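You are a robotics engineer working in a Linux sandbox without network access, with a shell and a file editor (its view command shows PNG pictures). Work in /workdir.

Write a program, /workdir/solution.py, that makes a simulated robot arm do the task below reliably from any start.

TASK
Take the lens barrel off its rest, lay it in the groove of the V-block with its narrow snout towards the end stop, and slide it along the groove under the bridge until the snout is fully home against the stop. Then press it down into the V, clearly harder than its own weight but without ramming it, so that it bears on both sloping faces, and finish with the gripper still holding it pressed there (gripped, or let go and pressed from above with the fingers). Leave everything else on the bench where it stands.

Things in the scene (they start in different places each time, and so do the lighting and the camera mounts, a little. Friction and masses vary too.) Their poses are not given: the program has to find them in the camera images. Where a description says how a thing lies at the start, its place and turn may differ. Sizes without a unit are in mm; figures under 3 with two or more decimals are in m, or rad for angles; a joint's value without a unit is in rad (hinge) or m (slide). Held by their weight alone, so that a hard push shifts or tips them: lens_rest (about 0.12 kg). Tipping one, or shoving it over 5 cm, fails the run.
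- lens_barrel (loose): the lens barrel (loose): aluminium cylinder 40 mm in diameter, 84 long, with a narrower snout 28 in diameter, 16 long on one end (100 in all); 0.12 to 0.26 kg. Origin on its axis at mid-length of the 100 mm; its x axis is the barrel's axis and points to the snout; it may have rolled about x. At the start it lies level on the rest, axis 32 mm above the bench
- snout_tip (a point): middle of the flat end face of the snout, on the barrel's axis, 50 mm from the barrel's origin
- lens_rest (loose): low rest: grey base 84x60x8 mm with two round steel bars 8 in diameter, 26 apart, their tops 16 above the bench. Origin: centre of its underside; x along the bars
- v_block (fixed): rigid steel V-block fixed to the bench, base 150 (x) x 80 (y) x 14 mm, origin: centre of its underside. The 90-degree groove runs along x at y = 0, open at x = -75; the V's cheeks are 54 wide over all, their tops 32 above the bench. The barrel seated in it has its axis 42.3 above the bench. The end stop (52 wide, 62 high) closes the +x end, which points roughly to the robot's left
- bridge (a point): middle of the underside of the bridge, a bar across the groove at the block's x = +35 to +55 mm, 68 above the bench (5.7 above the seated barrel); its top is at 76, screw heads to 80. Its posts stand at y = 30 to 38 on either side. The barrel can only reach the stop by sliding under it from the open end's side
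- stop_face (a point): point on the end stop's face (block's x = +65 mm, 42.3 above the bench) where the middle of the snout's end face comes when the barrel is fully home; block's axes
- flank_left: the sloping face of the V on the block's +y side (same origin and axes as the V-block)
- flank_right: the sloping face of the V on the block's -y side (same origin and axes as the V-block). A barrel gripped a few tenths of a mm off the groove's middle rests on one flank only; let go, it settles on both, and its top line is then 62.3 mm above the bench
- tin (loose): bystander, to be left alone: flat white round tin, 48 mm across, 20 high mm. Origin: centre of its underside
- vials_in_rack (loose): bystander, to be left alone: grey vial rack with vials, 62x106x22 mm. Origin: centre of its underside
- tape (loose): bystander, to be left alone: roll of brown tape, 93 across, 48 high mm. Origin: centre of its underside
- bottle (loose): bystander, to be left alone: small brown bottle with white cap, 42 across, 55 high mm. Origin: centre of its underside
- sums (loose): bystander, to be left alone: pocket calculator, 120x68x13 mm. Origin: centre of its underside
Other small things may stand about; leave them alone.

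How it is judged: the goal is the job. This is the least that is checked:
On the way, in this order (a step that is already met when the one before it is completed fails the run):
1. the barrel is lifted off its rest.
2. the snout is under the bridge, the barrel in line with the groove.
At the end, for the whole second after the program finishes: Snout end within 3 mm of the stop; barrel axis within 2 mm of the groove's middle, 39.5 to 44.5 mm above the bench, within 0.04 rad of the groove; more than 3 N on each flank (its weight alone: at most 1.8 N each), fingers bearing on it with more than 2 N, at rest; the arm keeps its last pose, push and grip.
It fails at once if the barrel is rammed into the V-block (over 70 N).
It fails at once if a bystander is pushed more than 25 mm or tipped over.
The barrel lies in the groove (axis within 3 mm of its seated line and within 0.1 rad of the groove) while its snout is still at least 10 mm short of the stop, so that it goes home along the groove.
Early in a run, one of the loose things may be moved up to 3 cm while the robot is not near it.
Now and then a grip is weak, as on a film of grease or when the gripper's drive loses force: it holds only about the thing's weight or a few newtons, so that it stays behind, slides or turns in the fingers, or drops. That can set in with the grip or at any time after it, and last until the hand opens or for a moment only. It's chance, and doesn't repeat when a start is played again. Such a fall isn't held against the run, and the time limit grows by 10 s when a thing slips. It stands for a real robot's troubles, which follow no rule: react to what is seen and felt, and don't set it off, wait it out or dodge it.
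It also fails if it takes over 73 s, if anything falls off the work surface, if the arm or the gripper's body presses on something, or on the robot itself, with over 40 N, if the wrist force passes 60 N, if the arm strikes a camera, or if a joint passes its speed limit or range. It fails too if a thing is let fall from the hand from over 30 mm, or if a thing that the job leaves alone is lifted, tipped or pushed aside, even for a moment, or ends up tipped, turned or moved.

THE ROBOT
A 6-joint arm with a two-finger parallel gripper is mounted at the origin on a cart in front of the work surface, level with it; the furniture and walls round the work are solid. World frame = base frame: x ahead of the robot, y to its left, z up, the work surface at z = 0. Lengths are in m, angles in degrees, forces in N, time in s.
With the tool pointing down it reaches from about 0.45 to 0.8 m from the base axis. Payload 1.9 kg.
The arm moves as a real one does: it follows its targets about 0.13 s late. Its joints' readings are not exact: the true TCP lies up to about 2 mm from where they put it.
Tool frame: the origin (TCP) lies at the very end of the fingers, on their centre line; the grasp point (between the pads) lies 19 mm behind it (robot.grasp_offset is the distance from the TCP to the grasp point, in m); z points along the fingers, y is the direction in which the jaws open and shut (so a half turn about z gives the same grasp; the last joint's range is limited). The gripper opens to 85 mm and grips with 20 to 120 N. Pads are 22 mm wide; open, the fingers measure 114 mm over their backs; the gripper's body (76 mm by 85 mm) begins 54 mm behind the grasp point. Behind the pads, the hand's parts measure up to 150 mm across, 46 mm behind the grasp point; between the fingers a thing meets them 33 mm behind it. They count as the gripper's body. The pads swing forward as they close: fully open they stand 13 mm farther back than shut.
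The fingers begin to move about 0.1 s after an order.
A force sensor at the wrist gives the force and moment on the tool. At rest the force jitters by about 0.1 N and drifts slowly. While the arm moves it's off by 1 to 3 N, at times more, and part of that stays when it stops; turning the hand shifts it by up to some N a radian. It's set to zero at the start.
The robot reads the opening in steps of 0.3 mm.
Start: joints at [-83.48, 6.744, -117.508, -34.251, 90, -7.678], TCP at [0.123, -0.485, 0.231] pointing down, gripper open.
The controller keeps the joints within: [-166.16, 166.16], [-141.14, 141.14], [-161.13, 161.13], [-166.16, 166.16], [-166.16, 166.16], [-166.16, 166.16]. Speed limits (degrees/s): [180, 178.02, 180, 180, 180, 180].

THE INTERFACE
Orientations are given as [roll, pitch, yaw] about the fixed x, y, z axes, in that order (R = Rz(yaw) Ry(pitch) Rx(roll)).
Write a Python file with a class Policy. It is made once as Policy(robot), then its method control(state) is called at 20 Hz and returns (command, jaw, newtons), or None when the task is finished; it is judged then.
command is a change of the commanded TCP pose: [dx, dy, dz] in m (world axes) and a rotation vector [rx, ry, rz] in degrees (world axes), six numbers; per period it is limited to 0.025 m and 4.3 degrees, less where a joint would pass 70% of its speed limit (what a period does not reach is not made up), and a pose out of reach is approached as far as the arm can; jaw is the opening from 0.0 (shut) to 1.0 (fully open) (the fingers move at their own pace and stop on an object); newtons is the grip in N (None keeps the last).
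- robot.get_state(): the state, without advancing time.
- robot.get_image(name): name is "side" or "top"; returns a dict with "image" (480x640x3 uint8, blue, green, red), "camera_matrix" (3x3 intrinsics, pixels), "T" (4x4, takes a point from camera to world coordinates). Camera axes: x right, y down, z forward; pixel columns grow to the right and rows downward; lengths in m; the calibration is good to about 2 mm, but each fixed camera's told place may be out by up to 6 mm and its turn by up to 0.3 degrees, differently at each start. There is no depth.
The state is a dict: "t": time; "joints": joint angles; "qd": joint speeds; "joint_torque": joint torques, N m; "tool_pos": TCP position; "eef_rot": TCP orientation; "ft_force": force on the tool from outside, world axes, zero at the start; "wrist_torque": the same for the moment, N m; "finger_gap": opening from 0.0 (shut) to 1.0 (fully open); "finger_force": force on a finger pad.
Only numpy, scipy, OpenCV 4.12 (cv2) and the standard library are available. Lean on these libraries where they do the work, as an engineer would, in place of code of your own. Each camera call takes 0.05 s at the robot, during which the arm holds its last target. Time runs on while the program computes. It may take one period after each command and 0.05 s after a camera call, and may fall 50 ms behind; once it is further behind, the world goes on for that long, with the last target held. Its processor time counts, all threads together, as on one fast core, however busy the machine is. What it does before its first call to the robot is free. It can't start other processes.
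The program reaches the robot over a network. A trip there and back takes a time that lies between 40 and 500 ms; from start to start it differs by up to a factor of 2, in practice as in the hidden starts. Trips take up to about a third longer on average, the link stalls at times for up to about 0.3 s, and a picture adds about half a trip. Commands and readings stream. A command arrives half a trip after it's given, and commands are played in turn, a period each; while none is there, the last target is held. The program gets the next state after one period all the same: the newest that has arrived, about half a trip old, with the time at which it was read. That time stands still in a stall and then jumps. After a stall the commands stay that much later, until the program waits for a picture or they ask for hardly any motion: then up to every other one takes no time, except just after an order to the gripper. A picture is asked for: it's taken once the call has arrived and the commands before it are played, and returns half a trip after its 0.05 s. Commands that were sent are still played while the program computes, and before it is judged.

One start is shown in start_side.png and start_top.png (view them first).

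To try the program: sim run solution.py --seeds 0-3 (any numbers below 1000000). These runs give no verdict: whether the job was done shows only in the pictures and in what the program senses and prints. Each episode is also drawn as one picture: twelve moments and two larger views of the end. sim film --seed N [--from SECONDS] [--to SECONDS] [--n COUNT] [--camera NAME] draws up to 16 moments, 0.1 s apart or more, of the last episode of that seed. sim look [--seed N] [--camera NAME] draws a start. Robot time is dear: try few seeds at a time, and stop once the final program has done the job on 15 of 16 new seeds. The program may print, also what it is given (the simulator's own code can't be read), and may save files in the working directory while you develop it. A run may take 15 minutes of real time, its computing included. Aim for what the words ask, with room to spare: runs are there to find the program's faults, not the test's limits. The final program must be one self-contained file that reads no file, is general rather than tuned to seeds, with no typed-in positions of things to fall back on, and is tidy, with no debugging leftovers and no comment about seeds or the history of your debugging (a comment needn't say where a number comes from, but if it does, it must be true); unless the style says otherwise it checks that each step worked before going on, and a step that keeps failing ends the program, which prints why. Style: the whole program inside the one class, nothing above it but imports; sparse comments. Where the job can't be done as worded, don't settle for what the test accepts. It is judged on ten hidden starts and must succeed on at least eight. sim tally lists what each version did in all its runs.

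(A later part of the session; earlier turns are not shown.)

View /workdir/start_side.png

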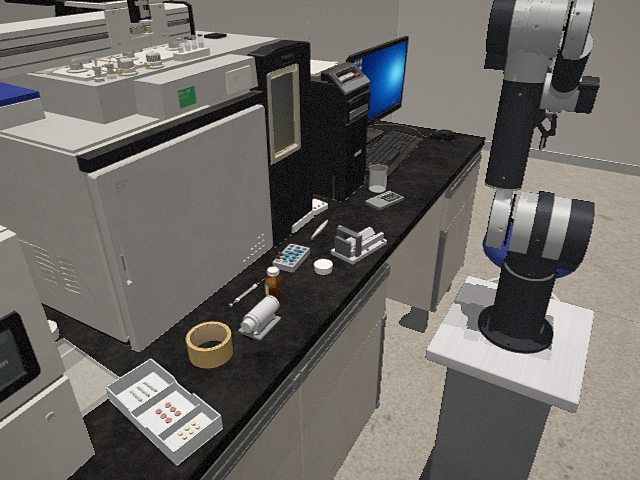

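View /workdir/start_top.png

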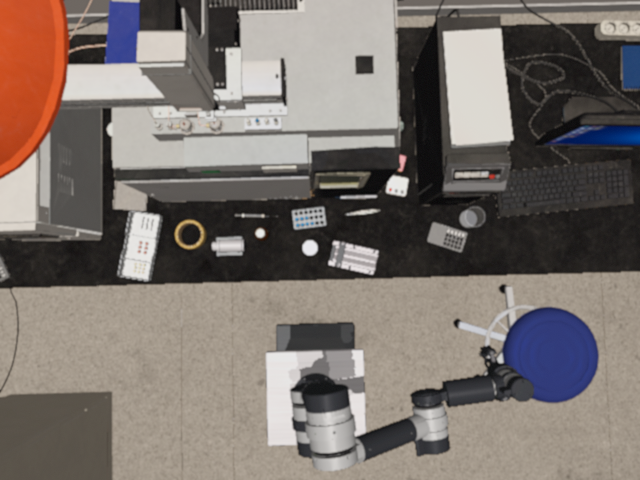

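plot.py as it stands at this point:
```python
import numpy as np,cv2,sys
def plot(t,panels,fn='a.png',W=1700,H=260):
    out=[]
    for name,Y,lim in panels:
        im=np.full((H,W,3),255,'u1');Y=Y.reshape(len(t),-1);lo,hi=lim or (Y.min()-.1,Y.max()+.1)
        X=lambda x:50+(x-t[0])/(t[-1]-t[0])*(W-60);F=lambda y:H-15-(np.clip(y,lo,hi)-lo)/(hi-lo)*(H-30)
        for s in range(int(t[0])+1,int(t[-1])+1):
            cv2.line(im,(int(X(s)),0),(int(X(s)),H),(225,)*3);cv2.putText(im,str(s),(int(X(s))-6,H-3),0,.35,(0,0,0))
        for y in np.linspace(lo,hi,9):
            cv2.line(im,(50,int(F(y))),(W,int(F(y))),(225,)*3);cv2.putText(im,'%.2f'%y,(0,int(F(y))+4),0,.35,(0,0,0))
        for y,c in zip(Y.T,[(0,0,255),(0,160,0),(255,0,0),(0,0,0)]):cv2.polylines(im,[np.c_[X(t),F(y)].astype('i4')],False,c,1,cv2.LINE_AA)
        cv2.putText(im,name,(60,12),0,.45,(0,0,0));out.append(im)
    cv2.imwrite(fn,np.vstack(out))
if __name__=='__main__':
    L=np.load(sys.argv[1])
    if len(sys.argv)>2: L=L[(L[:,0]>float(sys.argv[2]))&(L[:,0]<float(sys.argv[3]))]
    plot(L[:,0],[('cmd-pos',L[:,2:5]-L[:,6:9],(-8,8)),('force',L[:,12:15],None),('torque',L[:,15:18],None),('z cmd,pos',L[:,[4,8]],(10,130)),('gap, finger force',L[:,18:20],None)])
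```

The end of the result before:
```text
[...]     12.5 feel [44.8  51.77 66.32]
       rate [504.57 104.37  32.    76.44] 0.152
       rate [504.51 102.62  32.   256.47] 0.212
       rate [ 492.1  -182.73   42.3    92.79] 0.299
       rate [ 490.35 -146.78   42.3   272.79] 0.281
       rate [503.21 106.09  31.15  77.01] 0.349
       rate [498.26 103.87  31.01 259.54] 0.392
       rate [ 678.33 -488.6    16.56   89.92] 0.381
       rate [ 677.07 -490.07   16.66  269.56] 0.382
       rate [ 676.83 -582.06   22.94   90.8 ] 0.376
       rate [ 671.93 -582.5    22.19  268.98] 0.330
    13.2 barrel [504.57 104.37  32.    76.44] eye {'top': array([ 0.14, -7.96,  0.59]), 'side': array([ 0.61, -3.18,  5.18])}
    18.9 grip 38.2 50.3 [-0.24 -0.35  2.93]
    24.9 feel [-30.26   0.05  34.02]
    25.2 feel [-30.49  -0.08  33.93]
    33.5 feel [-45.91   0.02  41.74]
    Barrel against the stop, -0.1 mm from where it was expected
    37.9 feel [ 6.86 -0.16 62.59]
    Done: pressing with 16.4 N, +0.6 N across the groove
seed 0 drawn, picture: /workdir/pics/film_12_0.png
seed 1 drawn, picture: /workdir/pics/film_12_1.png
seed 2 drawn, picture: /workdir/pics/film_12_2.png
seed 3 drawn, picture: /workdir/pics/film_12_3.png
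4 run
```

```bash
cd /workdir; mkdir -p keep; for f in data/r*.pkl; do cp $f keep/a_$(basename $f); done; python3 plot.py data/log429244.npy 22 34; cp a.png c.png;python3 plot.py data/log413993.npy 20 31; cat > v2.py <<'E'
import pickle,sys,cv2,numpy as np
rows=[]
for a in sys.argv[1:]:
    f,k=a.split(':');S=pickle.load(open(f,'rb'));I=[i for i,s in enumerate(S) if s['name']=='top'];i=I[int(k)]
    t=cv2.resize(S[i]['shot']['image'][170:300,150:450],None,fx=3.5,fy=3.5,interpolation=cv2.INTER_CUBIC)
    s=cv2.resize(S[i+1]['shot']['image'][180:407,150:420],(540,455),interpolation=cv2.INTER_CUBIC);rows.append(np.hstack([t,s]))
cv2.imwrite('b.png',np.vstack(rows))
E
python3 v2.py keep/a_r427945.pkl:3 keep/a_r427722.pkl:2 keep/a_r413993.pkl:1; python3 -c "
import numpy as np
np.set_printoptions(precision=1,suppress=True,linewidth=200)
L=np.load('data/log427722.npy');print(L[L[:,0]>23][::8][:,[0,2,3,4,5,6,7,8,11,18,20,25]])"
```

View /workdir/b.png

View /workdir/c.png

View /workdir/a.png

```text
[[  23.6  276.5 -392.5  169.9  -97.5  276.2 -392.8  170.5  -97.7   64.   -62.9   34.8]
 [  24.   283.5 -390.1  168.2  -91.8  276.3 -392.9  170.1  -97.    64.   -62.9   34.1]
 [  24.4  299.2 -384.8  164.3  -79.1  284.4 -389.5  167.4  -90.2   64.   -61.8   28.4]
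 [  24.8  322.5 -376.8  158.6  -60.3  301.5 -383.7  163.2  -76.5   64.   -59.7   16.7]
 [  25.2  351.8 -366.9  151.4  -36.7  325.2 -375.7  157.4  -57.3   64.   -56.9    0.4]
 [  25.6  384.7 -355.7  143.2  -10.1  355.7 -365.5  149.8  -32.7   64.   -53.3  -20.7]
 [  26.   418.9 -344.1  134.8   17.5  388.2 -354.5  141.7   -6.4   64.   -49.7  -43.3]
 [  26.4  451.8 -332.9  126.6   44.1  422.3 -343.   133.3   21.2   64.   -46.1  -67.3]
 [  26.8  481.  -323.   119.4   67.7  455.7 -332.8  126.4   47.4   64.   -42.9  -90.4]
 [  27.2  504.4 -315.1  113.7   86.6  484.4 -323.3  119.5   70.5   64.   -40.3 -110.8]
 [  27.6  520.1 -309.7  109.8   99.3  506.4 -315.8  114.1   88.2   64.   -38.4 -126.6]
 [  28.   527.  -307.4  108.1  104.9  521.6 -310.6  110.3  100.5   64.   -37.1 -137.6]
 [  28.7  527.3 -307.3   95.1  105.2  527.4 -307.6  108.5  105.2   64.   -36.5 -141.7]
 [  29.1  527.3 -307.3   55.1  105.2  528.2 -308.1   90.2  105.2   64.   -36.5 -141.7]
 [  29.5  527.3 -307.3   33.3  105.2  527.2 -307.4   49.6  105.2   64.   -36.5 -141.7]
 [  29.9  527.3 -307.3   33.3  105.2  527.4 -307.5   34.1  105.2   64.   -36.5 -141.7]
 [  30.3  527.3 -307.3   33.3  105.2  527.4 -307.6   34.   105.2   53.3  -36.5 -141.7]
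 [  30.7  527.3 -307.3   33.3  105.2  527.4 -307.5   33.8  105.2    0.   -36.5 -141.7]
 [  31.1  527.3 -307.3   33.3  105.2  527.4 -307.5   33.8  105.2   25.8  -36.5 -141.7]
 [  31.5  527.3 -307.3   33.3  105.2  527.4 -307.5   33.8  105.2   64.   -36.5 -141.7]
 [  31.9  527.3 -307.3   33.3  105.2  527.4 -307.5   33.8  105.2   23.5  -36.5 -141.7]
 [  32.2  527.3 -307.3   33.3  105.2  527.4 -307.5   33.8  105.2    0.   -36.5 -141.7]
 [  32.7  527.3 -307.3   33.3  105.2  527.4 -307.5   33.8  105.2   54.2  -36.5 -141.7]
 [  33.1  527.3 -307.3   33.3  105.2  527.4 -307.5   33.8  105.2   60.5  -36.5 -141.7]
 [  33.5  527.3 -307.3   33.3  105.2  527.4 -307.5   33.8  105.2    1.2  -36.5 -141.7]
 [  33.9  527.3 -307.3   33.3  105.2  527.4 -307.5   33.8  105.2   19.4  -36.5 -141.7]
 [  34.3  527.3 -307.3   38.9  105.2  527.4 -307.5   33.8  105.2   64.   -36.5 -141.7]
 [  34.7  527.3 -307.3   87.3  105.2  526.7 -307.    41.6  105.2   64.   -36.5 -141.7]
 [  35.1  522.9 -308.8  109.1  105.2  526.  -306.5   92.4  105.2   64.   -36.5 -141.7]
 [  35.5  431.4 -340.9  131.   105.2  517.9 -309.1  111.   105.5   64.   -37.2 -142.7]
 [  35.9  306.3 -384.7  160.9  105.2  414.1 -346.1  135.3  105.5   64.   -47.  -152.5]
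 [  36.3  268.3 -398.   170.   105.2  300.5 -387.2  165.3  105.1   64.   -60.  -165.1]
 [  36.6  268.3 -398.   170.   105.2  282.1 -391.   170.3  104.2   64.   -61.9 -166.1]
 [  37.1  268.3 -398.   170.   105.2  281.2 -391.3  170.5  104.1   64.   -62.  -166.1]
 [  37.5  268.3 -398.   170.   105.2  281.1 -391.4  170.5  104.    64.   -62.1 -166.1]
 [  37.9  268.3 -398.   170.   105.2  281.1 -391.4  170.5  104.    64.   -62.1 -166.1]
 [  38.3  268.3 -398.   170.   105.2  281.1 -391.4  170.5  104.    64.   -62.1 -166.1]
 [  38.7  268.3 -398.   170.   105.2  281.1 -391.4  170.5  104.    64.   -62.1 -166.1]
 [  39.1  268.3 -398.   170.   105.2  281.1 -391.4  170.5  104.    64.   -62.1 -166.1]]
```

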